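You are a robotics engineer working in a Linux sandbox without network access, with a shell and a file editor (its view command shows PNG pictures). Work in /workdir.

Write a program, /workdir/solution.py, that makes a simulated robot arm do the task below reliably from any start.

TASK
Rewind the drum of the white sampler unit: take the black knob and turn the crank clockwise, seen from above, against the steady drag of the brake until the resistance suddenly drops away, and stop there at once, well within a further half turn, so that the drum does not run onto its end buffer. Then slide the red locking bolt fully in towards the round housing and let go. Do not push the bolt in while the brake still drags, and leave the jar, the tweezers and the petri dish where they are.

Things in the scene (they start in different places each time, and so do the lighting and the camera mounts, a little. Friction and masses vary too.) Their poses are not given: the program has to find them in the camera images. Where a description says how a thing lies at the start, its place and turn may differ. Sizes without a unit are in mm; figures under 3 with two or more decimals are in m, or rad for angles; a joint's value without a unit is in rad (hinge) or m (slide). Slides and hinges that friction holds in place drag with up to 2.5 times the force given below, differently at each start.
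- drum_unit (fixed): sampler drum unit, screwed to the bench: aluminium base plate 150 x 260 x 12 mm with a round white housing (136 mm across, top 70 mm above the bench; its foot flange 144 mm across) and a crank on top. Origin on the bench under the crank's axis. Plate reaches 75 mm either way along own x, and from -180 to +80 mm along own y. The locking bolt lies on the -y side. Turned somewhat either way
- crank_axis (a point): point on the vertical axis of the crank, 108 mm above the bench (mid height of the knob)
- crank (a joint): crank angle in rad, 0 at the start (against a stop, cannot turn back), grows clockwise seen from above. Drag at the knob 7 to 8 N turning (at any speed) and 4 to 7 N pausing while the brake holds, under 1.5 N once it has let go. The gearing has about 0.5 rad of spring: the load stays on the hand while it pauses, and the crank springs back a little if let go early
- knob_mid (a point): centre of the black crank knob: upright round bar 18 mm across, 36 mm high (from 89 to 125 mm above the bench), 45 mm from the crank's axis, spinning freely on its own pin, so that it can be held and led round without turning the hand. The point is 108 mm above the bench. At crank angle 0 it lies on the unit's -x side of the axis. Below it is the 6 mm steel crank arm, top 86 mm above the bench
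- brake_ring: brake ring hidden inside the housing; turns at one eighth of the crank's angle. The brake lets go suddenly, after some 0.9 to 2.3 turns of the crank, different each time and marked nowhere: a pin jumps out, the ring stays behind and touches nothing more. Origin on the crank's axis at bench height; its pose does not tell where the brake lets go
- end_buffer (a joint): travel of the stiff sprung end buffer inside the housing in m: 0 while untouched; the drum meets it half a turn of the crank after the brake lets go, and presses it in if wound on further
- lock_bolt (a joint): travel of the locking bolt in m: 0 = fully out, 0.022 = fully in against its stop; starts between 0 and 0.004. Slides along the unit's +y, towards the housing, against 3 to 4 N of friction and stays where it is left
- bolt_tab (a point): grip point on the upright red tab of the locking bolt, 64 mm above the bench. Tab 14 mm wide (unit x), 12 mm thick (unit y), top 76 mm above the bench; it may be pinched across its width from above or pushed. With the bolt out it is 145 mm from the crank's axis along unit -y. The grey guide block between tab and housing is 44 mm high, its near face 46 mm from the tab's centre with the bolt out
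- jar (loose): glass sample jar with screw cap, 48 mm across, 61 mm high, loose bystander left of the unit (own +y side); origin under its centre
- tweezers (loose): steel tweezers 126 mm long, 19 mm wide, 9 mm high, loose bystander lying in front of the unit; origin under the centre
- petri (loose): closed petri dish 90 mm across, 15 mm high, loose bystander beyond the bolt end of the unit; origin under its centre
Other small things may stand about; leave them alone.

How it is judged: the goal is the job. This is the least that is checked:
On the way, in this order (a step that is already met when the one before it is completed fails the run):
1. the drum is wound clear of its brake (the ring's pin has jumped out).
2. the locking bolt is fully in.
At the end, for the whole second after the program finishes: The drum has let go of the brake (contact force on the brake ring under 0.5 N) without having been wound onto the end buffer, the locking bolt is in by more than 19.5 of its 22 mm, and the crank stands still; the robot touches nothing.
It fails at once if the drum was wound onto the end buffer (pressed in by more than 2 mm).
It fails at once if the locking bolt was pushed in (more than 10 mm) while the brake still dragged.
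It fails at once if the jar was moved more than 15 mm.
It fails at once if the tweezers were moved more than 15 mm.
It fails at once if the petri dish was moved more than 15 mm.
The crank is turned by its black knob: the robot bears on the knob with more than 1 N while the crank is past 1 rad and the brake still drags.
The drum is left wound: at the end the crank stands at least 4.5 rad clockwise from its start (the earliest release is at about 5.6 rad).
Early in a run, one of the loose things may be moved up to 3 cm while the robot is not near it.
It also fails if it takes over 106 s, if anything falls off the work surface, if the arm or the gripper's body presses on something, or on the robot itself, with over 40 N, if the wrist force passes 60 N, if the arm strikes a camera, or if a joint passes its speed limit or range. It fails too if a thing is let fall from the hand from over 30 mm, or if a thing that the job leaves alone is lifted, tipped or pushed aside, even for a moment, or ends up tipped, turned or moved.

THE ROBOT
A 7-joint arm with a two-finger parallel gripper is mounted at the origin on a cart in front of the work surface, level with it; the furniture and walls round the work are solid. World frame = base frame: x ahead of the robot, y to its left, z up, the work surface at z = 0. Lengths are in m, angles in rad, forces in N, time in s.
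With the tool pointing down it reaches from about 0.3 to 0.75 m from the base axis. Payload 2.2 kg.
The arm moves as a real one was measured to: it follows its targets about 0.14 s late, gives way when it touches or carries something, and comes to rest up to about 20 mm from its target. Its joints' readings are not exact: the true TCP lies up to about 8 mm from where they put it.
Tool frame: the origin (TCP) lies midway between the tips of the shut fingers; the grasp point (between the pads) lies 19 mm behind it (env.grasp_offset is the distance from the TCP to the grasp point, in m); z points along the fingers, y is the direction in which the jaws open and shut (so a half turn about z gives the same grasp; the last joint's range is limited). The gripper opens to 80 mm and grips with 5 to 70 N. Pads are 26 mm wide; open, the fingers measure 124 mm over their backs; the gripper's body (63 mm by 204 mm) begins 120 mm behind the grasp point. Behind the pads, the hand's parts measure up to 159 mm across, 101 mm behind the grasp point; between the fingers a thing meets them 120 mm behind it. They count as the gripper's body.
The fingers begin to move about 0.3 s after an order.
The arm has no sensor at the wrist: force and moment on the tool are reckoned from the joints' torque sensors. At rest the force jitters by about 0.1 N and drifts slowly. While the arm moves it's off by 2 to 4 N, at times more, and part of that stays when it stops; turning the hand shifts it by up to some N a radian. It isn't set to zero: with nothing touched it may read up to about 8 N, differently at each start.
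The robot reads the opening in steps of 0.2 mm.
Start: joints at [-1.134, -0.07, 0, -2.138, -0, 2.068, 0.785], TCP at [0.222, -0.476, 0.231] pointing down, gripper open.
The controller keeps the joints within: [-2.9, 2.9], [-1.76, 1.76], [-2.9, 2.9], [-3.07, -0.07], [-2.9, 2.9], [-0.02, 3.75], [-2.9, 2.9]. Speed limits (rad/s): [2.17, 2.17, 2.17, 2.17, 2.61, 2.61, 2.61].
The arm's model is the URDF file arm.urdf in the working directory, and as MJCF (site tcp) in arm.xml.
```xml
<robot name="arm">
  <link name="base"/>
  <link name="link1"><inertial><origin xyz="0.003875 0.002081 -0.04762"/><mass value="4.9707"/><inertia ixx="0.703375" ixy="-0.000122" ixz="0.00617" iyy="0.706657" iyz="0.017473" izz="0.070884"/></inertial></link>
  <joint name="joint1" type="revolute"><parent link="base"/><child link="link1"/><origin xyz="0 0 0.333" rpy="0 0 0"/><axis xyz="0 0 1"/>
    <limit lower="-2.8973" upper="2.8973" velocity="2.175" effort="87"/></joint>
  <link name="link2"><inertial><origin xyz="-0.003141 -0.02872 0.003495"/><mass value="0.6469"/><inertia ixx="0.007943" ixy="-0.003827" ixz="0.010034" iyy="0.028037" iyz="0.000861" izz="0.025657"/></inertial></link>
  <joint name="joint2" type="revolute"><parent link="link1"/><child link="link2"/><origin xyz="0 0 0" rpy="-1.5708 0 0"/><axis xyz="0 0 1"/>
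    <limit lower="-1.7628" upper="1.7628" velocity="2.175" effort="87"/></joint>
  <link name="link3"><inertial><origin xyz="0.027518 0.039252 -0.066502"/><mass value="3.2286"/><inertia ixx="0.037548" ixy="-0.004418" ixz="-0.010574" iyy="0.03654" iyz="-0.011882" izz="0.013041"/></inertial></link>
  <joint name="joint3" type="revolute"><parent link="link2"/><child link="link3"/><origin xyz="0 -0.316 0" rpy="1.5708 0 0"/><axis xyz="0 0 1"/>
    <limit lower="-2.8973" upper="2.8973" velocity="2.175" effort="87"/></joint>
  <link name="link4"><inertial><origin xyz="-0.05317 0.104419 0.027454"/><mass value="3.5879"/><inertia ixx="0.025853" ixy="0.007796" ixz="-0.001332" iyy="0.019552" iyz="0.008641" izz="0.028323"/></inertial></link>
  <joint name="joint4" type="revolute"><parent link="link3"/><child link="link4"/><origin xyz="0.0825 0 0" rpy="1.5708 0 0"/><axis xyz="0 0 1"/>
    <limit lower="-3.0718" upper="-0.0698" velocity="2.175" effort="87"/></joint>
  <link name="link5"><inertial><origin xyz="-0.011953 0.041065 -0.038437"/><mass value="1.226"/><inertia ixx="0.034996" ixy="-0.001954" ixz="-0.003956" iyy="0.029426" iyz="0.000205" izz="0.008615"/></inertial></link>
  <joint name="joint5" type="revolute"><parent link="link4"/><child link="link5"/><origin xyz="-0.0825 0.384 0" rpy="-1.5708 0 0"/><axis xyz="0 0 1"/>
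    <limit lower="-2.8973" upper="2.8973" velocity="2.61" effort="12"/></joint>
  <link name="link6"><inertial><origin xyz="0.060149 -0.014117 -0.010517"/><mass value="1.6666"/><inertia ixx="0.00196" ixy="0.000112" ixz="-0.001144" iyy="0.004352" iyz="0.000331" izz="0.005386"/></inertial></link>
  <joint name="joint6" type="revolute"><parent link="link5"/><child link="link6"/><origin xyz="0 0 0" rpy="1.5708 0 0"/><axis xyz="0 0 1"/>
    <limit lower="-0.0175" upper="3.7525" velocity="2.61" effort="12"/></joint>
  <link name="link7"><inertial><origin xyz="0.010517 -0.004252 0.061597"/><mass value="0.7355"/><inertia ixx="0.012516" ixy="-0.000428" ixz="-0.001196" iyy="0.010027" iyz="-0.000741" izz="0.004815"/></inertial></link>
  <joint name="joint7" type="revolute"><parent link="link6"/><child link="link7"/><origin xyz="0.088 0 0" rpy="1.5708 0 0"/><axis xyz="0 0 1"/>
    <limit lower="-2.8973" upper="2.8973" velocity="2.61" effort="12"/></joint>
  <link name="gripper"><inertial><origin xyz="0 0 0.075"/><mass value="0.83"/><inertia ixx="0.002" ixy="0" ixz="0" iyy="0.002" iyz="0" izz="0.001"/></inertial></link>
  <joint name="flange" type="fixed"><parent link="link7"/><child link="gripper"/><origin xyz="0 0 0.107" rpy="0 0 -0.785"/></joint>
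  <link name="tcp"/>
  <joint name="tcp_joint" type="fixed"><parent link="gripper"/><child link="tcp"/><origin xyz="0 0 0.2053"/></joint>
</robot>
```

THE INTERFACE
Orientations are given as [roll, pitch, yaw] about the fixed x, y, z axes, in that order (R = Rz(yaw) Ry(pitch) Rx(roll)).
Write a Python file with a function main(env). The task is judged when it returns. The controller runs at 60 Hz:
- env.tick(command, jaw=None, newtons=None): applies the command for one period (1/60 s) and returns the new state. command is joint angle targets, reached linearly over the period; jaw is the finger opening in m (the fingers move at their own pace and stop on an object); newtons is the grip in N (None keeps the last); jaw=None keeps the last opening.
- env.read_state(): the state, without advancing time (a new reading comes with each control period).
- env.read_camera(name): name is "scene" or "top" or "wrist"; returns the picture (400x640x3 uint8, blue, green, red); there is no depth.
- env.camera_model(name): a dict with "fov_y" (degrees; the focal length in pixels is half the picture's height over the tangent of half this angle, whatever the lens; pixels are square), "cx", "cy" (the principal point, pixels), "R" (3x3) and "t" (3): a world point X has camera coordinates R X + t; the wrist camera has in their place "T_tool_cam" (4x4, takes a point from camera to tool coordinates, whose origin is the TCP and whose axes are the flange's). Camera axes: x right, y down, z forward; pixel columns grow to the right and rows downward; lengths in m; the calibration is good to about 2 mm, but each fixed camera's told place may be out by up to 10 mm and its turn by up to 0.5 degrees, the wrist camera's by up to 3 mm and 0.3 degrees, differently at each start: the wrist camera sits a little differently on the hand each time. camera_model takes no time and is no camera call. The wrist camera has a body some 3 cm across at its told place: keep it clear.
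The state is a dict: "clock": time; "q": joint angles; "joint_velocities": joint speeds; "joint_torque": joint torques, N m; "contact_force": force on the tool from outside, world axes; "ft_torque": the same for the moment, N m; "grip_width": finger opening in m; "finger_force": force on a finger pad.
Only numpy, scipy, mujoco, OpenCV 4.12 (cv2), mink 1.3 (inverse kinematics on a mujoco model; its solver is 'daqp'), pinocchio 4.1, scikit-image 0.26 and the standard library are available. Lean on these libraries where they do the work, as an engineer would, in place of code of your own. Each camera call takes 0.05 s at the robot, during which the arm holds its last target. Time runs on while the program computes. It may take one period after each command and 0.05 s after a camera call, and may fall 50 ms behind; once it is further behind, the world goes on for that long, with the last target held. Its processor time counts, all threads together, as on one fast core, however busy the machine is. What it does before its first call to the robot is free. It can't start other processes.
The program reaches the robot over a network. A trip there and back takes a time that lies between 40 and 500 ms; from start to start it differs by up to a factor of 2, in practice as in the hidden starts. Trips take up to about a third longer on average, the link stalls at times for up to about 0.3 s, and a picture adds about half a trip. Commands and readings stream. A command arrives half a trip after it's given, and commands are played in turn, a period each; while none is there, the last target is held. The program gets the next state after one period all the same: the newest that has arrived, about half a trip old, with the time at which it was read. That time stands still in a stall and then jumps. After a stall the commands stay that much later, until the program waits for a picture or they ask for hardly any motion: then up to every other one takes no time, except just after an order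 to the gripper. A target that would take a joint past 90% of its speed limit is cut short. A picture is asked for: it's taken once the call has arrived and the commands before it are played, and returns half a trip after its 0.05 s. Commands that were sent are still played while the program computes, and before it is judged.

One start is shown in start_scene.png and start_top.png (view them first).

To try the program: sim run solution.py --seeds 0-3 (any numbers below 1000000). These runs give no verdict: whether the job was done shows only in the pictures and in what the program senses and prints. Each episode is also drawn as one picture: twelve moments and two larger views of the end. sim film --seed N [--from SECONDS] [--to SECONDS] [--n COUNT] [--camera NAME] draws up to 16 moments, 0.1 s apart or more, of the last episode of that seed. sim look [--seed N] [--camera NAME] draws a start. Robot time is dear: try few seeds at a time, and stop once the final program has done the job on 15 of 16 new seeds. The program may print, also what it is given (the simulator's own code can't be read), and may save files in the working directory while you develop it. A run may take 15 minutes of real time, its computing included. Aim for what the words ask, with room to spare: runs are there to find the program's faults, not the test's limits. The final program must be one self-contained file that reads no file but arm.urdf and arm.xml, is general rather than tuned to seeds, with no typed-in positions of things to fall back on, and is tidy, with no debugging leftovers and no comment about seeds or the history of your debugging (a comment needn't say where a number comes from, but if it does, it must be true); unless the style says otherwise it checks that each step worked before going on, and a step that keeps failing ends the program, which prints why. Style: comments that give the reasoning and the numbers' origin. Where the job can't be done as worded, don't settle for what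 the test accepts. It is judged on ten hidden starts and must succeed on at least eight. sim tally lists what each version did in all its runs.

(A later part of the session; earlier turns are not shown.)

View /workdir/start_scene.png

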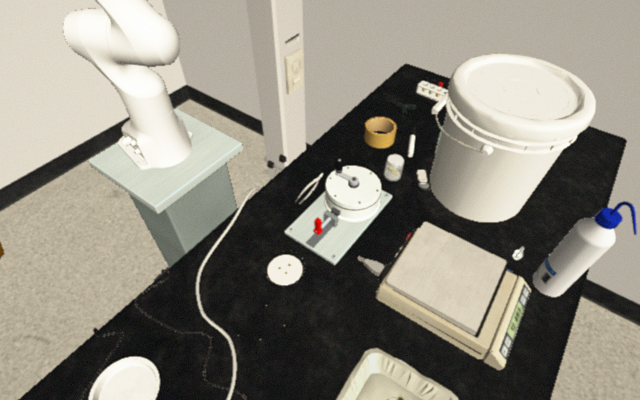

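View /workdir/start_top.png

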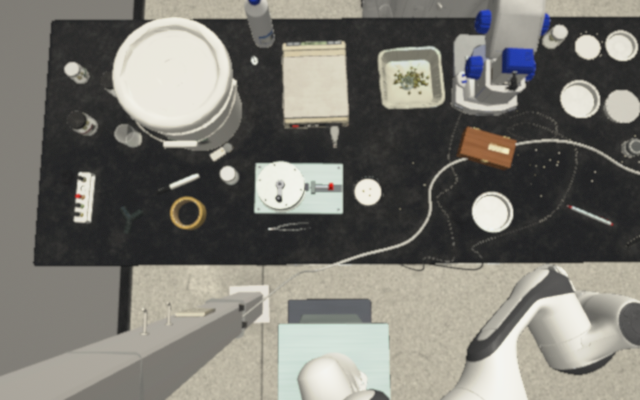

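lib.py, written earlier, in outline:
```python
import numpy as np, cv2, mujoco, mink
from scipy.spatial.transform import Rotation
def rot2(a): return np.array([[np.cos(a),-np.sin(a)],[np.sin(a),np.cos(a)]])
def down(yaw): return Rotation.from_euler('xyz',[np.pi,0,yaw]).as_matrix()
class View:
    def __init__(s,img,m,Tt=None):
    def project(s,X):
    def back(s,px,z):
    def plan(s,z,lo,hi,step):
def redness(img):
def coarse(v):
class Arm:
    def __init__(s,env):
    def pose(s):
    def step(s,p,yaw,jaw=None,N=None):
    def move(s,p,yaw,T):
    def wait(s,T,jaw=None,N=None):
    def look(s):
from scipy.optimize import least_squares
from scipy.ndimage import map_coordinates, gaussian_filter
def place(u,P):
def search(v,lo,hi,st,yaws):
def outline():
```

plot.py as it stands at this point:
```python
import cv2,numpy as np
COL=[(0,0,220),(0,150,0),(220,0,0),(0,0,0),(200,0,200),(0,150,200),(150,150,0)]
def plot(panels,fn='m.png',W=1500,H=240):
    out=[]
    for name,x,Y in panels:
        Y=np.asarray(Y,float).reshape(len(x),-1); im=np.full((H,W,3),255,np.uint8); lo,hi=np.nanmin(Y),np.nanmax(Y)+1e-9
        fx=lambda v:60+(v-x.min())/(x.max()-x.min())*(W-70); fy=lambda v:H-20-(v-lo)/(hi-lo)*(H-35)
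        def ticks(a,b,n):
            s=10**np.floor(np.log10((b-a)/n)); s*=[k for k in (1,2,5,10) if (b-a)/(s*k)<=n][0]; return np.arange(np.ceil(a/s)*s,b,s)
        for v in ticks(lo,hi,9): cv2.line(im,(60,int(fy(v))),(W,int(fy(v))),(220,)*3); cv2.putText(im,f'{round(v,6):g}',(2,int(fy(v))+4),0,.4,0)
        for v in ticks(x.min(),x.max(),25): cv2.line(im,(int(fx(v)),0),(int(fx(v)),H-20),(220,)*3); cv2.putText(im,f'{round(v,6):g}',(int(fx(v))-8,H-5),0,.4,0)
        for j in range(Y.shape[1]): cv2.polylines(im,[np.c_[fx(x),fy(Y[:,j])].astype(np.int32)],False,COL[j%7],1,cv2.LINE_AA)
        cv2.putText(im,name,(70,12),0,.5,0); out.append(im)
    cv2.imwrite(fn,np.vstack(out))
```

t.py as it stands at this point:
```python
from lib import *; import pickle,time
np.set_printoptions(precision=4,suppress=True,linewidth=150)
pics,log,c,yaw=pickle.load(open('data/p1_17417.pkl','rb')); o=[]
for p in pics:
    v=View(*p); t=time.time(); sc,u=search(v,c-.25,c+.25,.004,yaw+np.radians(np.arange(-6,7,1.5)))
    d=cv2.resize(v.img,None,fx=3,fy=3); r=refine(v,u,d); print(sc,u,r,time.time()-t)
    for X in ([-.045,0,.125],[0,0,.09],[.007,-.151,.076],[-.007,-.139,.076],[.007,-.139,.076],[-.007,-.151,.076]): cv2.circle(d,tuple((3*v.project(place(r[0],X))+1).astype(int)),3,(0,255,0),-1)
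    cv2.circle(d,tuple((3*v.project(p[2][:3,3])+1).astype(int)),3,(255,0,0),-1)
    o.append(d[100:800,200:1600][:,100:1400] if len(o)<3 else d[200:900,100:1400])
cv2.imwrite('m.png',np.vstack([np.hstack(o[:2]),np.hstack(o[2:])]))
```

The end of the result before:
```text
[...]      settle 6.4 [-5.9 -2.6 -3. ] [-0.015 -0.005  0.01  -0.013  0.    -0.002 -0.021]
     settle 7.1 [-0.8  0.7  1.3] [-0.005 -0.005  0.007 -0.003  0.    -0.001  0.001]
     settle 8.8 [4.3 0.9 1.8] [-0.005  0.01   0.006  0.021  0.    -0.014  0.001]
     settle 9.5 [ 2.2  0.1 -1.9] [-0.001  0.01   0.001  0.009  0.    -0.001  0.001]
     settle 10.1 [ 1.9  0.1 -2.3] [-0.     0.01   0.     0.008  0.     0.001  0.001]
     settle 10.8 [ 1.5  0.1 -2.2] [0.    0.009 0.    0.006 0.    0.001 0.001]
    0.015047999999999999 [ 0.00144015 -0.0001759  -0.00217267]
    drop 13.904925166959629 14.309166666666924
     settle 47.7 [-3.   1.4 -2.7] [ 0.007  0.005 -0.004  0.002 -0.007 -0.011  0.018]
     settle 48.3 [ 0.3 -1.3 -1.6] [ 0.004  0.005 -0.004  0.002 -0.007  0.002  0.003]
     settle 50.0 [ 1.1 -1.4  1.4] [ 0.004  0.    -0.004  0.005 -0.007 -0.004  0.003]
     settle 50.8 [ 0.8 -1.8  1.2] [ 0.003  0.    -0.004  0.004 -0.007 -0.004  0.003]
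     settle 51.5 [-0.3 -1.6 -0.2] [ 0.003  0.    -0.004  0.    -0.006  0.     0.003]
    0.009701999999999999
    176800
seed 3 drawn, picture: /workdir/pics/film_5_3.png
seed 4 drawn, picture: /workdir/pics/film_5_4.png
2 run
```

```bash
cd /workdir; cat > an.py <<'E'
from lib import *; from plot import *; import pickle,sys
from scipy.ndimage import uniform_filter1d as uf
P=[];ims=[]
for f in sys.argv[1:]:
    pics,log,u,F0=pickle.load(open(f,'rb'))
    L=[l for l in log if l['tag'] in 'ce' and l['tag']]
    A=lambda k:np.array([l[k] for l in L]); t=A('clock'); R=rot2(u[3])
    x=(A('T')[:,:2,3]-u[:2])@R; m=np.unwrap(np.arctan2(x[:,1],-x[:,0])); F=(A('contact_force')-F0); Fu=F[:,:2]@R
    ft=-(Fu*np.c_[np.sin(m),np.cos(m)]).sum(1); fr=(Fu*np.c_[-np.cos(m),np.sin(m)]).sum(1)
    k=slice(0,-60); t=t[k]
    P+=[('ft fr fz',t,np.c_[ft,fr,F[:,2]][k]),('lag, m/10',t,np.c_[A('ph')-m,m/10][k]),('r z',t,np.c_[np.hypot(*x.T)*1e3-45,(A('T')[:,2,3]-u[2])*1e3-101][k])]
    ims+=[pics[i][0] for i in (2,3,4,5,7,8)]
plot(P,H=220)
cv2.imwrite('m2.png',np.vstack([np.hstack(ims[i:i+3]) for i in range(0,len(ims),3)]))
E
python an.py data/p2_*
```

View /workdir/m.png

View /workdir/m2.png

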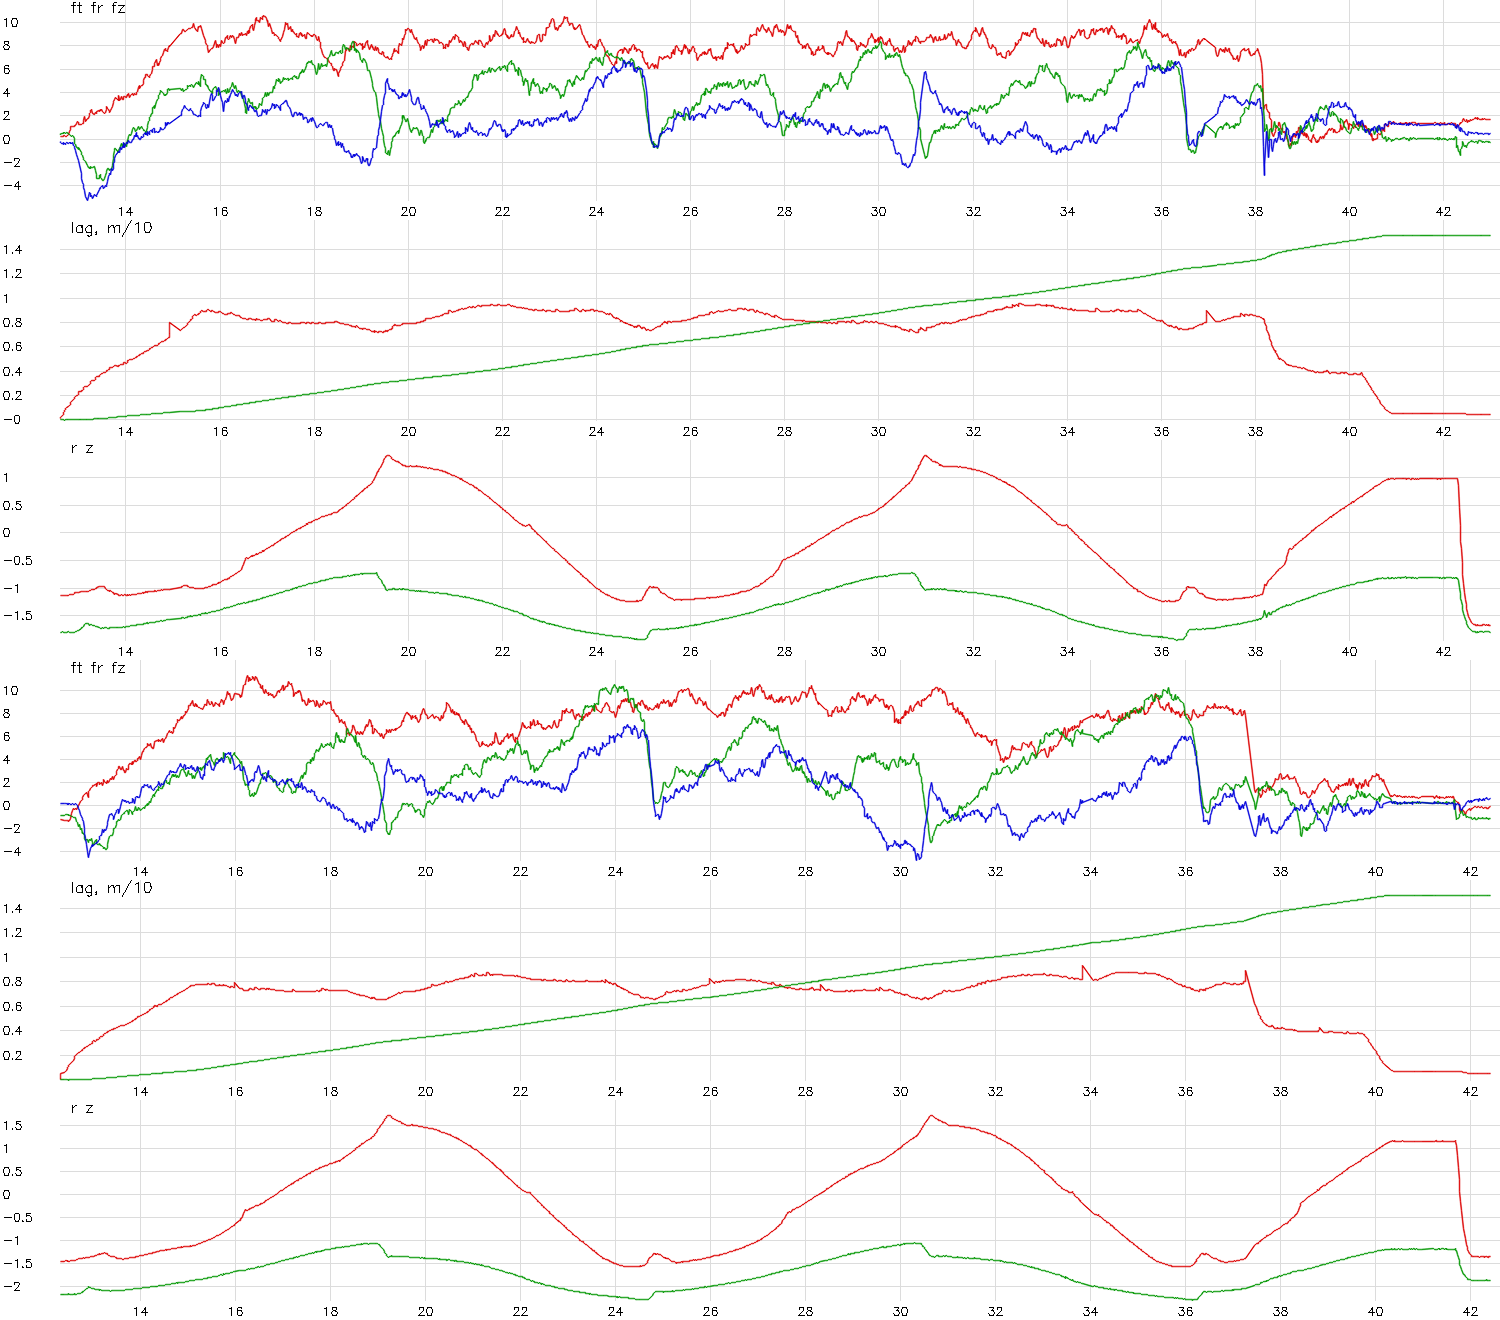

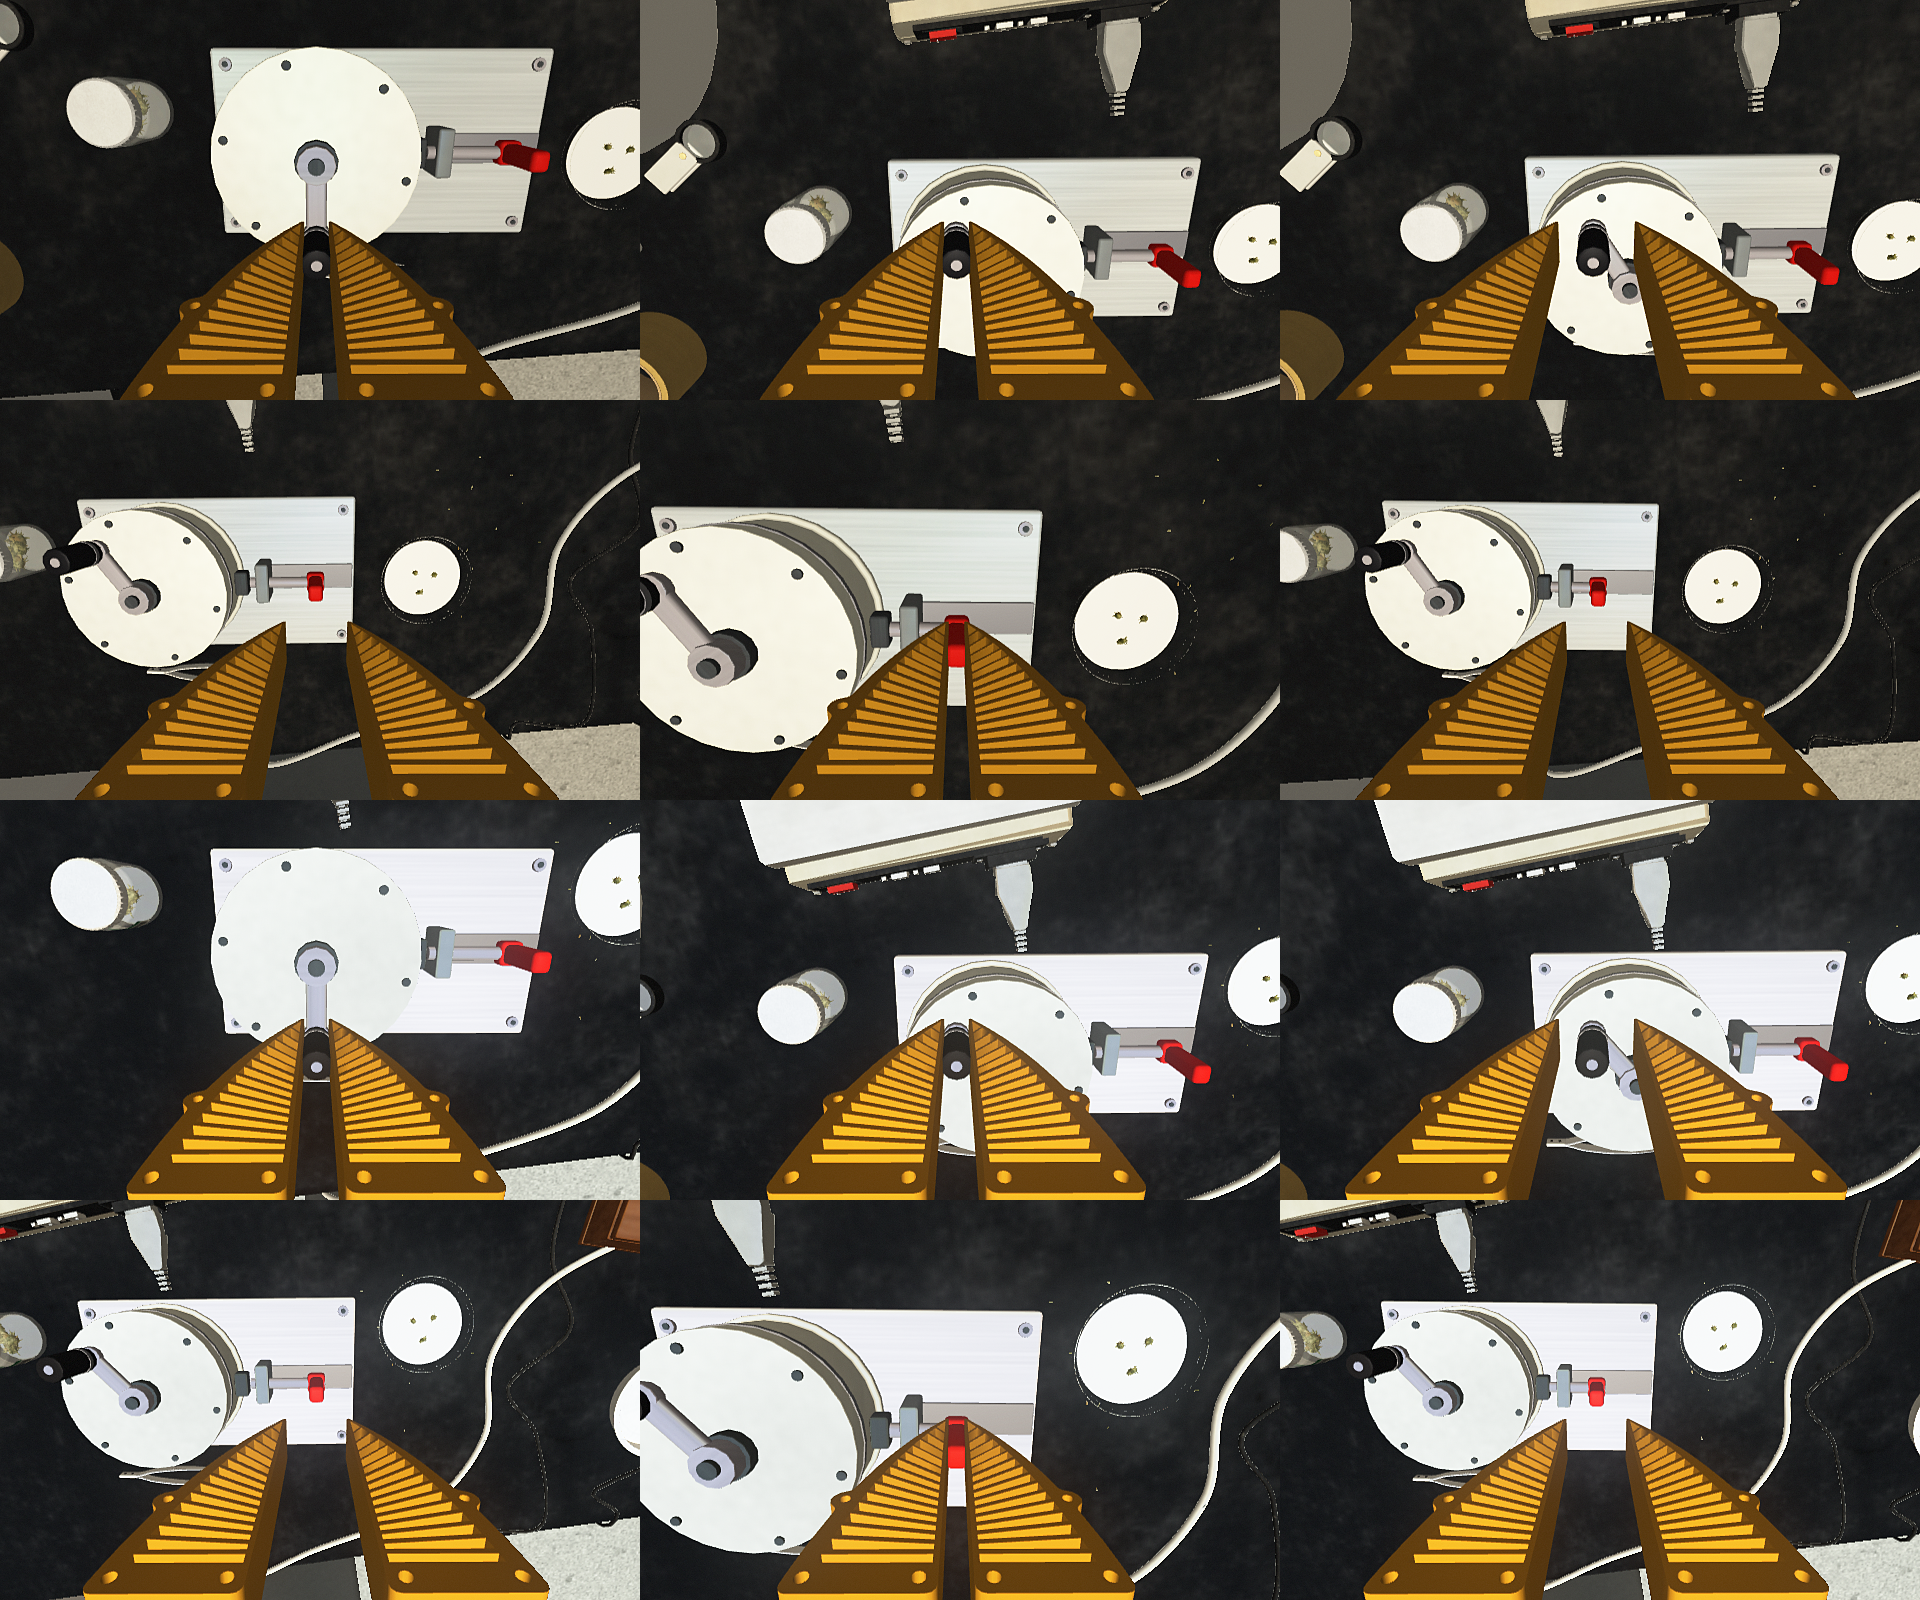

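```bash
cd /workdir; cat > t.py <<'E'
from lib import *; from plot import *; import pickle,glob
np.set_printoptions(precision=4,suppress=True,linewidth=150)
P=[]
for f in sorted(glob.glob('data/p2*')):
    pics,log,u,F0=pickle.load(open(f,'rb')); L=[l for l in log if l['tag']=='p']
    A=lambda k:np.array([l[k] for l in L]); t=A('clock'); R=rot2(u[3]); x=(A('T')[:,:2,3]-u[:2])@R
    P+=[('F',t,np.c_[(A('contact_force')-F0)[:,:2]@R,A('contact_force')[:,2]-F0[2]]),('x y z',t,np.c_[x*1e3+[0,145],np.minimum((A('T')[:,2,3]-u[2])*1e3-56,30)])]
    for i in (0,5,8): print(refine(View(*pics[i]),u)[0])
plot(P,H=200)
d=pickle.load(open('data/start_17243985.pkl','rb')); vt=View(d['top'][1],d['top'][0]); vs=View(d['scene'][1],d['scene'][0])
for z in (.25,.28,.31,.34,.37):
    out=[]
    for v,px in ((vt,[[113,76],[172,17],[232,74],[173,134]]),(vs,[[449,88],[510,55],[595,108],[535,139]])):
        p=v.back(px,z)[:,:2]; s=np.linalg.lstsq(np.c_[2*p,np.ones(4)],(p**2).sum(1),rcond=None)[0]; out+=[s[0],s[1],np.sqrt(s[2]+s[0]**2+s[1]**2)]
    print(z,np.array(out))
pics,log,u,F0=pickle.load(open('data/p2_176792.pkl','rb'))
for z in (.085,.09,.095,.1): print(z,(View(*pics[7]).back([706.5-640,668-400],z)-u[:3])[:2]@rot2(u[3]),u[2])
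E
python t.py
```

View /workdir/m.png

```text
[ 0.5614  0.0899  0.0035 -0.0913]
[ 0.5615  0.0901  0.0053 -0.0905]
[ 0.5613  0.0901  0.005  -0.0913]
[ 0.5853  0.0217  0.0005 -0.1552]
[ 0.5849  0.0216  0.002  -0.154 ]
[ 0.585   0.0216  0.0019 -0.1544]
0.25 [0.8211 0.4058 0.1526 0.7374 0.4518 0.1717]
0.28 [0.8087 0.3961 0.1486 0.7447 0.3938 0.1607]
0.31 [0.7963 0.3864 0.1446 0.7521 0.3357 0.1497]
0.34 [0.7839 0.3766 0.1406 0.7594 0.2776 0.1387]
0.37 [0.7715 0.3669 0.1366 0.7667 0.2196 0.1277]
0.085 [-0.0063  0.01  ] 0.0035114975103750024
0.09 [-0.0035  0.0058] 0.0035114975103750024
0.095 [-0.0008  0.0017] 0.0035114975103750024
0.1 [ 0.0019 -0.0024] 0.0035114975103750024
```

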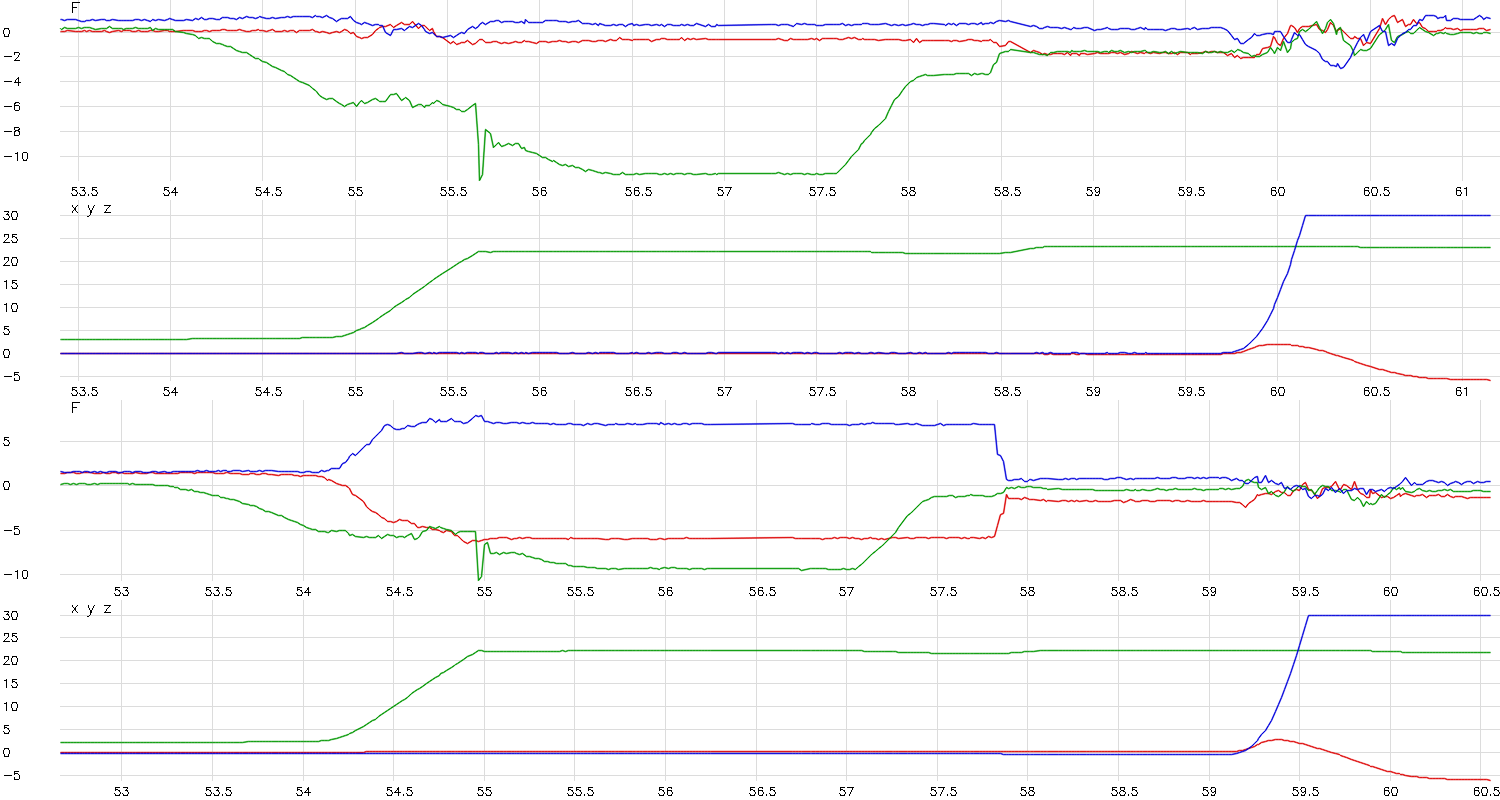

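```bash
cd /workdir; cat > solution.py <<'E'
"""Rewind the sampler's drum until its brake lets go, then slide the locking bolt in.

1. The top camera finds the unit roughly, the wrist camera then exactly. Wrist pictures are
   placed with the same joint readings that steer the hand, so their error largely cancels.
2. The hand leads the knob round at a steady rate and stops when the load drops.
3. It lets go and watches the knob. A braked crank springs back, a free one stays put, so the
   bolt is never touched on the word of the noisy force reading alone.
4. It slides the bolt onto its stop, lets go and measures the bolt's travel in a picture.

Lengths are in m. Points are given in the unit's frame: origin on the bench under the crank's
axis, bolt on the -y side. The hand points down and keeps the unit's yaw throughout.
"""
from typing import NamedTuple

import cv2
import mink
import mujoco
import numpy as np
from scipy.ndimage import gaussian_filter, map_coordinates
from scipy.optimize import least_squares
from scipy.spatial.transform import Rotation

DT = 1 / 60
TRIES = 3

# The unit's dimensions, from the task description.
PLATE_X, PLATE_Y, PLATE_TOP = (-0.075, 0.075), (-0.180, 0.080), 0.012
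HOUSING_RADIUS, HOUSING_TOP = 0.068, 0.070
CRANK_RADIUS, KNOB_WIDTH, KNOB_TOP = 0.045, 0.018, 0.125
TAB_Y, TAB_THICKNESS, TAB_TOP, BOLT_STROKE = -0.145, 0.012, 0.076, 0.022

# Heights of the fingertips.
KNOB_GRIP_Z = 0.102     # 23 mm of the knob between the pads, 16 mm above the crank arm
TAB_GRIP_Z = 0.058      # 18 mm of the tab between the pads, 14 mm above the guide block
TRAVEL_Z = 0.160        # clears the knob by more than the arm's 20 mm of resting error
SURVEY = (-0.06, -0.03, 0.19)   # from here the wrist camera sees the whole plate

KNOB_JAW = 0.044        # 13 mm of play each side, yet no finger reaches over the crank's hub
TAB_JAW = 0.036         # 12 mm of play each side, and well short of housing and knob
GRIP_FORCE = 40.0       # five times the drag, which pad friction carries for part of each turn
PAD_SQUEEZE = 0.003     # measured: at that grip the opening reads this much under the true width

# Winding. The longest wind, 2.3 turns, takes 29 s; the slowest link (0.5 s there and back
# plus a 0.3 s stall) costs only 0.4 rad of the half turn left before the buffer.
WIND_RATE = 0.5         # rad/s
LOADED_AFTER = 1.2      # rad; the gearing's 0.5 rad of spring is long taken up by then
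WATCH_FROM = 4.8        # rad; safely before the earliest release, 0.9 turns
WIND_LIMIT = 15.7       # rad; 2.5 turns, past the latest release
LAG_STIFFNESS = 16.0    # N/rad; measured: the hand jumps 0.42 rad ahead as 6.8 N fall away
SUDDEN_DROP = 3.3       # N; half of that fall
LASTING_DROP = 4.0      # N; higher, as a comparison over a long time takes in the sensor's drift
SPRING_BACK = 0.12      # rad; a quarter of the gearing's spring, 5 mm at the knob
JAM_FORCE, JAM_LAG = 30.0, 1.6  # N, rad; normal winding measured about 12 N and 0.9 rad at most

# The arm gives way by about 0.4 N/mm (measured), so aiming this far past the bolt's stop
# presses with some 16 N: above the worst friction (2.5 x 4 N), far below the 60 N limit.
BOLT_OVERSHOOT = 0.040
BOLT_IN = 0.0205        # the stroke less 1.5 mm for the error of the measurement


class StepFailed(Exception):
    """A step could not be done; the message says why."""


def rot2(angle):
    return np.array([[np.cos(angle), -np.sin(angle)], [np.sin(angle), np.cos(angle)]])


def ticks(seconds):
    return round(seconds / DT)


class Unit(NamedTuple):
    """Pose of the drum unit. z is fitted too, as it takes up the arm's error in height."""
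    x: float
    y: float
    z: float
    yaw: float

    def to_world(self, points):
        points = np.asarray(points, float)
        turned = points[..., :2] @ rot2(self.yaw).T
        return np.concatenate([turned, points[..., 2:]], axis=-1) + self[:3]

    def from_world(self, point):
        offset = np.asarray(point) - self[:3]
        return np.append(offset[:2] @ rot2(self.yaw), offset[2])


WORLD = Unit(0.0, 0.0, 0.0, 0.0)


def on_crank(angle, z):
    """The point of the knob's axis at height z: on -x at angle 0, clockwise from above."""
    return np.array([-CRANK_RADIUS * np.cos(angle), CRANK_RADIUS * np.sin(angle), z])


def crank_angle(point, near):
    """The crank angle of a point, counted in the same turn as the angle `near`."""
    return near + (np.arctan2(point[1], -point[0]) - near + np.pi) % (2 * np.pi) - np.pi


# ---------------------------------------------------------------------------- seeing

class View:
    """A picture with the pinhole model of the camera that took it."""

    def __init__(self, image, model, tool_pose=None):
        self.image = image
        self.focal = image.shape[0] / 2 / np.tan(np.radians(model["fov_y"]) / 2)
        self.centre = np.array([model["cx"], model["cy"]])
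        if tool_pose is None:
            self.R, self.t = np.asarray(model["R"]), np.asarray(model["t"])
        else:
            to_camera = np.linalg.inv(tool_pose @ model["T_tool_cam"])
            self.R, self.t = to_camera[:3, :3], to_camera[:3, 3]

    def project(self, points):
        seen = points @ self.R.T + self.t
        return seen[..., :2] / seen[..., 2:] * self.focal + self.centre

    def plan(self, frame, z, low, high, step):
        """Resample onto a level grid at height z in `frame`; returns colours and grid points."""
        x, y = np.meshgrid(np.arange(low[0], high[0], step), np.arange(low[1], high[1], step))
        grid = np.dstack([x, y, np.full_like(x, z)])
        pixels = self.project(frame.to_world(grid)).astype(np.float32)
        return cv2.remap(self.image, pixels, None, cv2.INTER_LINEAR), grid


def whiteness(image):
    """The weakest colour channel: high on plate and housing, low on bench and orange fingers."""
    return image.min(axis=2)


def is_red(image):
    """Red well above both other channels, which holds for the tab but not the orange fingers."""
    blue, green, red = cv2.split(image.astype(np.float32))
    return red > 1.6 * np.maximum(green, blue) + 25


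def search_unit(view, low, high, yaws):
    """Best match of a bright plate on a dark bench with red where the tab belongs, or None."""
    step = 0.004
    colours, grid = view.plan(WORLD, PLATE_TOP, low, high, step)
    _, bright = cv2.threshold(whiteness(colours), 0, 1, cv2.THRESH_OTSU)
    red = is_red(view.plan(WORLD, TAB_TOP, low, high, step)[0])
    near_red = cv2.dilate(red.astype(np.uint8), np.ones((5, 5)))

    span = np.arange(-58, 59) * step    # takes in the plate's far corners and the band round it
    kernel_points = np.dstack(np.meshgrid(span, span))
    plate = np.array([PLATE_X, PLATE_Y])
    best_score, best = 0.6, None        # a clear view scored about 0.9, a perfect match is 1
    for yaw in yaws:
        from_middle = abs(kernel_points @ rot2(yaw) - plate.mean(axis=1))
        outside = (from_middle - np.ptp(plate, axis=1) / 2).max(axis=2)
        inside, band = outside < 0, (outside > 0) & (outside < 0.02)
        kernel = inside / inside.sum() - band / band.sum()
        score = cv2.filter2D(bright, cv2.CV_32F, kernel)
        to_tab = np.round(rot2(yaw) @ [0, TAB_Y] / step).astype(int)
        score *= np.roll(near_red, -to_tab, axis=(1, 0))
        _, peak, _, (column, row) = cv2.minMaxLoc(score)
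        if peak > best_score:
            best_score, best = peak, Unit(*grid[row, column, :2], 0.0, yaw)
    return best


def unit_outline():
    """Points on the top edges of plate and housing, with their outward normals."""
    rows = []
    for side, x_edge, y_edge in zip((-1, 1), PLATE_X, PLATE_Y):
        rows += [(x_edge, y, PLATE_TOP, side, 0, 0) for y in np.linspace(*PLATE_Y, 52)[1:-1]]
        rows += [(x, y_edge, PLATE_TOP, 0, side, 0) for x in np.linspace(*PLATE_X, 37)[1:-1]]
    for angle in np.linspace(0, 2 * np.pi, 100, endpoint=False):
        c, s = np.cos(angle), np.sin(angle)
        rows.append((HOUSING_RADIUS * c, HOUSING_RADIUS * s, HOUSING_TOP, c, s, 0))
    return np.hsplit(np.array(rows), 2)


def fit_unit(view, unit):
    """Refine a pose by drawing the outline onto bright-to-dark edges; None if it fits badly."""
    image = gaussian_filter(whiteness(view.image).astype(np.float32), 0.7)
    points, normals = unit_outline()
    ahead = points + 1e-3 * np.cross([0, 0, 1], normals)
    rows = np.arange(len(points))
    for reach in (10, 5, 3):            # pixels searched either side of the outline
        pixels = view.project(unit.to_world(points))
        along = view.project(unit.to_world(ahead)) - pixels
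        outward = along @ rot2(np.pi / 2).T / np.linalg.norm(along, axis=1, keepdims=True)

        # Four samples to a pixel; each edge is judged 2 pixels (8 samples) in and out.
        offsets = np.arange(-reach - 2, reach + 2.01, 0.25)
        samples = pixels[:, None] + offsets[:, None] * outward[:, None]
        profile = map_coordinates(image, [samples[..., 1], samples[..., 0]], order=1,
                                  cval=np.nan)
        fall = np.nan_to_num(profile[:, 6:-10] - profile[:, 10:-6])
        edge = fall.argmax(axis=1) + 8
        inner, outer = profile[rows, edge - 8], profile[rows, edge + 8]
        sharp = (inner > 70) & (inner > 2.5 * outer)
        if not sharp.any():
            return None

        def misfit(pose):
            gap = view.project(Unit(*pose).to_world(points)) - samples[rows, edge]
            return (gap * outward).sum(axis=1)[sharp]

        # The robust loss discounts stretches hidden by the housing, the knob or a finger.
        fit = least_squares(misfit, unit, loss="cauchy", f_scale=reach / 6, x_scale=[1, 1, 1, 10])
        unit = Unit(*fit.x)
    # Good views had 145 or more of the 270 points within a pixel.
    return unit if (abs(fit.fun) < 1).sum() > 100 else None


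def find_knob(view, unit, near):
    """The crank angle, from the light cap in the knob's black top, sought within 1 rad of `near`."""
    step, reach = 0.0005, CRANK_RADIUS + 0.015
    colours, grid = view.plan(unit, KNOB_TOP, (-reach, -reach), (reach, reach), step)
    image = whiteness(colours).astype(np.float32)
    # A ring of 6 mm radius lies between the cap (about 3 mm) and the knob's rim (9 mm).
    ring = cv2.circle(np.zeros((25, 25), np.uint8), (12, 12), 12, 1)
    contrast = cv2.GaussianBlur(image, (0, 0), 3) - cv2.dilate(image, ring)
    angles = crank_angle(np.moveaxis(grid, 2, 0), near)
    on_path = abs(np.hypot(grid[..., 0], grid[..., 1]) - CRANK_RADIUS) < 0.007
    contrast[~on_path | (abs(angles - near) > 1)] = 0
    if contrast.max() < 30:
        raise StepFailed("the knob is not where it should be in the wrist picture")
    return angles[contrast > 0.8 * contrast.max()].mean()


def bolt_travel(view, unit):
    """How far the bolt is in, from the tab's red top face.

    The camera looks from the +x side, so the tab's flank falls outside the strip searched.
    """
    step = 0.0005
    low, high = (-0.005, TAB_Y - 0.015), (0.005, TAB_Y + BOLT_STROKE + 0.015)
    colours, grid = view.plan(unit, TAB_TOP, low, high, step)
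    red = is_red(colours)
    if red.sum() * step ** 2 < 0.5 * TAB_THICKNESS * (high[0] - low[0]):
        raise StepFailed("the bolt's red tab is not in the wrist picture")
    return grid[red][:, 1].mean() - TAB_Y


# ---------------------------------------------------------------------------- moving

class Arm:
    """Leads the downward-pointing hand along straight lines, one control period at a time."""

    def __init__(self, env):
        self.env = env
        model = mujoco.MjModel.from_xml_path("arm.xml")
        self.planned, self.measured = mink.Configuration(model), mink.Configuration(model)
        self.hand_task = mink.FrameTask("tcp", "site", position_cost=1.0, orientation_cost=0.5)
        # Holding joint 3 uses up the spare freedom and keeps joint 5, the stickiest, still.
        self.posture_task = mink.PostureTask(model, cost=[0, 0, 0.1, 0, 0, 0, 0])
        self.state = env.read_state()
        self.planned.update(self.state["q"])
        self.posture_task.set_target(self.state["q"])
        pose = self.pose()
        self.target, self.yaw = pose[:3, 3], np.arctan2(pose[1, 0], pose[0, 0])
        self.trim = np.zeros(7)         # added to the joint targets to overcome stiction
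        self.forces = []

    def pose(self):
        self.measured.update(self.state["q"])
        return self.measured.get_transform_frame_to_world("tcp", "site").as_matrix()

    def position(self):
        return self.pose()[:3, 3]

    def step(self, target, yaw, jaw=None):
        self.target, self.yaw = target, yaw
        turn = mink.SO3.from_matrix(Rotation.from_euler("xyz", [np.pi, 0, yaw]).as_matrix())
        self.hand_task.set_target(mink.SE3.from_rotation_and_translation(turn, target))
        for _ in range(2):
            change = mink.solve_ik(self.planned, [self.hand_task, self.posture_task], 1.0,
                                   "daqp", damping=1e-6)
            self.planned.integrate_inplace(change, 1.0)
        self.state = self.env.tick(self.planned.q + self.trim, jaw, GRIP_FORCE)
        self.forces.append(self.state["contact_force"])

    def hold(self, seconds):
        for _ in range(ticks(seconds)):
            self.step(self.target, self.yaw)

    def move(self, unit, point, seconds, jaw=None):
        """A minimum-jerk move to a point of the unit; the jaws may be set on the way."""
        start, start_yaw, goal = self.target, self.yaw, unit.to_world(point)
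        for s in np.linspace(0, 1, ticks(seconds)):
            s = s ** 3 * (10 - 15 * s + 6 * s * s)
            self.step(start + s * (goal - start), start_yaw + s * (unit.yaw - start_yaw), jaw)
            jaw = None

    def rise(self, unit):
        self.move(unit, [*unit.from_world(self.target)[:2], TRAVEL_Z], 1.0)

    def look(self):
        """Come to rest and take a wrist picture.

        The call returns only once all commands have been played, so whatever the link's
        delay, the state read after it belongs to the picture.
        """
        self.hold(0.45)                 # three times the arm's 0.14 s of lag
        image = self.env.read_camera("wrist")
        self.state = self.env.read_state()
        return View(image, self.env.camera_model("wrist"), self.pose())

    def settle(self, tolerance):
        """Trim away the error that joint friction leaves; True once within `tolerance`."""
        for _ in range(4):
            self.look()
            if np.linalg.norm(self.position() - self.target) < tolerance:
                return True
            self.trim += self.planned.q - self.state["q"]
        return False

    def set_jaw(self, opening):
        """Order an opening, wait until the fingers have moved and stopped, return their gap."""
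        width, last_change = self.state["grip_width"], np.inf
        self.step(self.target, self.yaw, opening)
        for _ in range(ticks(2.5)):
            self.hold(DT)
            if abs(self.state["grip_width"] - width) > 0.0005:
                width, last_change = self.state["grip_width"], self.state["clock"]
            if self.state["clock"] > last_change + 0.25:
                break
        return self.state["grip_width"]

    def let_go(self, opening):
        if self.set_jaw(opening) < opening - 0.005:
            raise StepFailed("the fingers did not open")


# ---------------------------------------------------------------------------- the job

def locate_unit(env, arm):
    """Find the unit from above, bring the wrist camera over it and return its exact pose."""
    for _ in range(TRIES):
        top = View(env.read_camera("top"), env.camera_model("top"))
        # The search covers all of the bench that the arm can reach.
        rough = search_unit(top, (0.1, -0.65), (1.0, 0.65), np.radians(np.arange(-90, 90, 3)))
        if rough is not None:
            break
    else:
        raise StepFailed("the top camera does not show the drum unit")

    arm.move(rough, SURVEY, 3.5, jaw=KNOB_JAW)
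    middle, yaws = np.array(rough[:2]), rough.yaw + np.radians(np.arange(-6, 7, 1.5))
    for _ in range(TRIES):
        view = arm.look()
        unit = search_unit(view, middle - 0.25, middle + 0.25, yaws)
        unit = unit and fit_unit(view, unit)
        if unit is not None:
            return unit
    raise StepFailed("the drum unit's outline does not fit the wrist picture")


def pinch(arm, unit, point, top, width, opening, name):
    """Come down with open jaws round an upright part, whose top is at `top`, and grip it."""
    for _ in range(TRIES):
        arm.move(unit, [*point[:2], top + 0.02], 1.2, jaw=opening)
        if arm.settle(0.005):           # under half the play between the part and the pads
            arm.move(unit, point, 0.9)
            if arm.settle(0.004):
                if abs(arm.set_jaw(0.0) + PAD_SQUEEZE - width) < 0.004:
                    return
                arm.let_go(opening)
        arm.trim[:] = 0
        arm.rise(unit)
    raise StepFailed(f"could not take hold of the {name}")


class DropWatch:
    """Watches the load on the knob for the brake's release.

    The load is the mean of two independent measures: the force along the knob's path, which
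    wanders by up to 4 N, and the lag of the springy arm behind its target, which shifts with
    joint friction and the link's delay. Only the release makes both fall by the whole drag.
    """

    def __init__(self):
        self.loads = []
        self.braked_loads = []

    def dropped(self, drag, lag, loaded):
        self.loads.append((drag + LAG_STIFFNESS * lag) / 2)
        if not loaded:
            return False
        self.braked_loads.append(self.loads[-1])
        # Against the moments just before, slow errors cancel. The release took about 0.3 s.
        before = np.median(self.loads[-ticks(1.6):-ticks(0.5)])
        sudden = before - np.mean(self.loads[-ticks(0.15):])
        # Against the whole wind, a release is still caught if a stall has blurred its edge.
        lasting = np.median(self.braked_loads) - np.mean(self.braked_loads[-ticks(0.7):])
        return sudden > SUDDEN_DROP or lasting > LASTING_DROP


def turn_until_drop(arm, unit, start, force_zero, watch):
    """Lead the held knob round from the angle `start` until the load drops; return its angle."""
    aim = angle = start
    while angle < WIND_LIMIT:
        aim += WIND_RATE * DT
        arm.trim *= 0.98                # it suited the way down only; fade it out over a second
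        arm.step(unit.to_world(on_crank(aim, KNOB_GRIP_Z)), unit.yaw)
        angle = crank_angle(unit.from_world(arm.position()), angle)
        force = arm.state["contact_force"] - force_zero
        if arm.state["grip_width"] < KNOB_WIDTH / 2:
            raise StepFailed(f"the knob slipped from the fingers at {angle:.1f} rad")
        if np.linalg.norm(force) > JAM_FORCE or aim - angle > JAM_LAG:
            raise StepFailed(f"the crank is jammed at {angle:.1f} rad")
        drag = -force[:2] @ rot2(unit.yaw) @ [np.sin(angle), np.cos(angle)]
        if watch.dropped(drag, aim - angle, angle > start + LOADED_AFTER) and angle > WATCH_FROM:
            print(f"the load dropped at {angle:.2f} rad")
            return angle
    raise StepFailed("the brake did not let go within 2.5 turns")


def rewind_drum(arm, unit):
    """Wind until the brake lets go, and prove it by releasing the knob."""
    angle, watch, force_zero = 0.0, DropWatch(), None
    for _ in range(TRIES):
        first_sample = len(arm.forces)
        pinch(arm, unit, on_crank(angle, KNOB_GRIP_Z), KNOB_TOP, KNOB_WIDTH, KNOB_JAW, "knob")
        # The force's zero shifts as the hand turns, so it is taken from the approach just made.
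        force_zero = np.median(arm.forces[first_sample:], axis=0)
        angle = turn_until_drop(arm, unit, angle, force_zero, watch)

        view = arm.look()
        held = find_knob(view, unit, crank_angle(unit.from_world(arm.position()), angle))
        arm.let_go(KNOB_JAW)
        angle = find_knob(arm.look(), unit, held)
        print(f"crank stopped at {held:.2f} rad and sprang back by {held - angle:.2f} rad")
        arm.rise(unit)
        if held - angle < SPRING_BACK:
            return
        angle = find_knob(arm.look(), unit, angle)
    raise StepFailed("the crank keeps springing back, so the brake still drags")


def inspect_bolt(arm, unit, travel):
    """Look down on the tab, expected at `travel`; return the unit's pose and the true travel."""
    arm.move(unit, [-0.015, TAB_Y + travel, TRAVEL_Z], 1.4, jaw=TAB_JAW)
    for _ in range(TRIES):
        view = arm.look()
        # Fitting the unit in the same picture makes the travel independent of the arm's error.
        fitted = fit_unit(view, unit)
        if fitted is not None:
            return fitted, bolt_travel(view, fitted)
    raise StepFailed("the drum unit's outline does not fit the picture of the bolt")


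def lock_bolt(arm, unit):
    """Slide the bolt in with a pad behind its tab, so that it does not depend on friction."""
    unit, travel = inspect_bolt(arm, unit, 0.0)
    for attempt in range(TRIES):
        pinch(arm, unit, [0, TAB_Y + travel, TAB_GRIP_Z], TAB_TOP, TAB_THICKNESS, TAB_JAW, "tab")
        overshoot = BOLT_OVERSHOOT + 0.010 * attempt
        arm.move(unit, [0, TAB_Y + BOLT_STROKE + overshoot, TAB_GRIP_Z], 3.0)
        arm.look()
        # Unload to 3 mm past the point reached: the hand then neither jumps nor draws the bolt out.
        reached = unit.from_world(arm.position())[1]
        arm.move(unit, [0, reached + 0.003, TAB_GRIP_Z], 0.8)
        arm.let_go(TAB_JAW)
        arm.rise(unit)
        unit, travel = inspect_bolt(arm, unit, BOLT_STROKE)
        print(f"the bolt is in by {1000 * travel:.1f} mm")
        if travel > BOLT_IN:
            return
    raise StepFailed("the bolt does not go fully in")


def main(env):
    arm = Arm(env)
    try:
        unit = locate_unit(env, arm)
        rewind_drum(arm, unit)
        lock_bolt(arm, unit)
        print("done: drum rewound and bolt locked")
    except StepFailed as reason:
        print(f"stopped: {reason}")
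        # Take the load off where the hand stands, then let go and lift clear.
        here = Unit(*arm.position(), arm.yaw)
        arm.move(here, [0, 0, 0], 0.5)
        arm.set_jaw(KNOB_JAW)
        arm.move(here, [0, 0, max(TRAVEL_Z - here.z, 0)], 1.5)
E
sed -i 's/angle, watch, force_zero = 0.0, DropWatch(), None/angle, watch = 0.0, DropWatch()/' solution.py
cat > t.py <<'E'
import solution as S, numpy as np, pickle, glob, cv2
for f in sorted(glob.glob('data/p2*')):
    pics,log,u,F0=pickle.load(open(f,'rb')); U=S.Unit(*u); V=[S.View(*p) for p in pics]
    print(S.fit_unit(V[0],S.search_unit(V[0],u[:2]-.25,u[:2]+.25,[u[3]+.02])))
    print([S.find_knob(V[i],U,n) for i,n in ((0,0),(1,0),(2,0),(3,15),(4,15))])
    print([S.bolt_travel(V[i],S.fit_unit(V[i],U)) for i in (5,8)])
d=pickle.load(open('data/start_17243985.pkl','rb'))
for i in range(1,13): print(np.round(S.search_unit(S.View(cv2.imread(f'pics/look_{i}.png'),d['top'][0]),(.1,-.65),(1,.65),np.radians(np.arange(-90,90,3))),3))
E
python t.py
cat > hook.py <<'E'

# ---- development harness
import pickle as _pk, time as _tm
_L=[]; _P=[]; _W=[]
_step=Arm.step; _look=Arm.look; _dr=DropWatch.dropped; _main=main
def step(s,*a,**k):
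    _step(s,*a,**k); _L.append(dict(s.state,target=s.target,pos=s.position()))
def look(s):
    v=_look(s); _P.append((s.state['clock'],v.image,s.pose(),s.target)); return v
def dropped(s,drag,lag,loaded):
    r=_dr(s,drag,lag,loaded)
    su=la=0
    if loaded:
        su=np.median(s.loads[-96:-30])-np.mean(s.loads[-9:]); la=np.median(s.braked_loads)-np.mean(s.braked_loads[-42:])
    _W.append((_L[-1]['clock'],drag,lag,su,la))
    if FALSE_AT and len(_W) in FALSE_AT: return True
    return r
Arm.step=step; Arm.look=look; DropWatch.dropped=dropped
def main(env):
    _main(env); W=np.array(_W); print('pre-release max sudden/lasting',W[:-40,3:].max(0).round(2),'median drag/lag',np.median(W[:,1:3],0).round(2),'looks',len(_P))
    k=int(_tm.time()*100)%10000000; _pk.dump((_L,_P,W),open(f'data/h_{k}.pkl','wb')); print(k)
E
(cat solution.py hook.py; echo "FALSE_AT=(720,900)") > dev_false.py; sim run dev_false.py --seeds 4
```

```text
Unit(x=np.float64(0.5614372237593068), y=np.float64(0.08995277843502525), z=np.float64(0.003502325261696771), yaw=np.float64(-0.09153446435436947))
[np.float64(0.003120906194782823), np.float64(-0.013906831935212605), np.float64(-0.013007485834697873), np.float64(15.142241805220614), np.float64(15.142306637275398)]
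[np.float64(0.0030127388535032273), np.float64(0.02123940677966106)]
Unit(x=np.float64(0.5853389786275137), y=np.float64(0.02167401835476395), z=np.float64(0.0004211559918679237), yaw=np.float64(-0.15538177450639484))
[np.float64(0.00029760828374322096), np.float64(-0.008138185740868411), np.float64(-0.008817601279120728), np.float64(14.990467175320308), np.float64(14.989483515540984)]
[np.float64(0.002262993762993798), np.float64(0.021529411764705936)]
[0.54  0.118 0.    0.419]
[ 0.58   0.098  0.    -0.052]
[ 0.572  0.046  0.    -0.105]
[ 0.572  0.154  0.    -0.105]
[0.62  0.13  0.    0.052]
[ 0.584  0.118  0.    -0.052]
[0.568 0.11  0.    0.209]
[0.564 0.014 0.    0.314]
[ 0.536  0.114  0.    -0.105]
[0.544 0.07  0.    0.   ]
[ 0.524  0.19   0.    -0.052]
[ 0.54   0.154  0.    -0.105]
seed 4: ran (31.63 s, 0.17 s of it while the program computed)
  peaks (forces smoothed over 0.04 s; joint_speed as a share of its limit): {'wrist_N': 10.84, 'joint_speed': 0.32}
  printed:
    the load dropped at 5.23 rad
    stopped: the knob is not where it should be in the wrist picture
    pre-release max sudden/lasting [2.36 2.23] median drag/lag [6.66 0.72] looks 8
    1800625
seed 4 drawn, picture: /workdir/pics/film_6_4.png
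1 run
```

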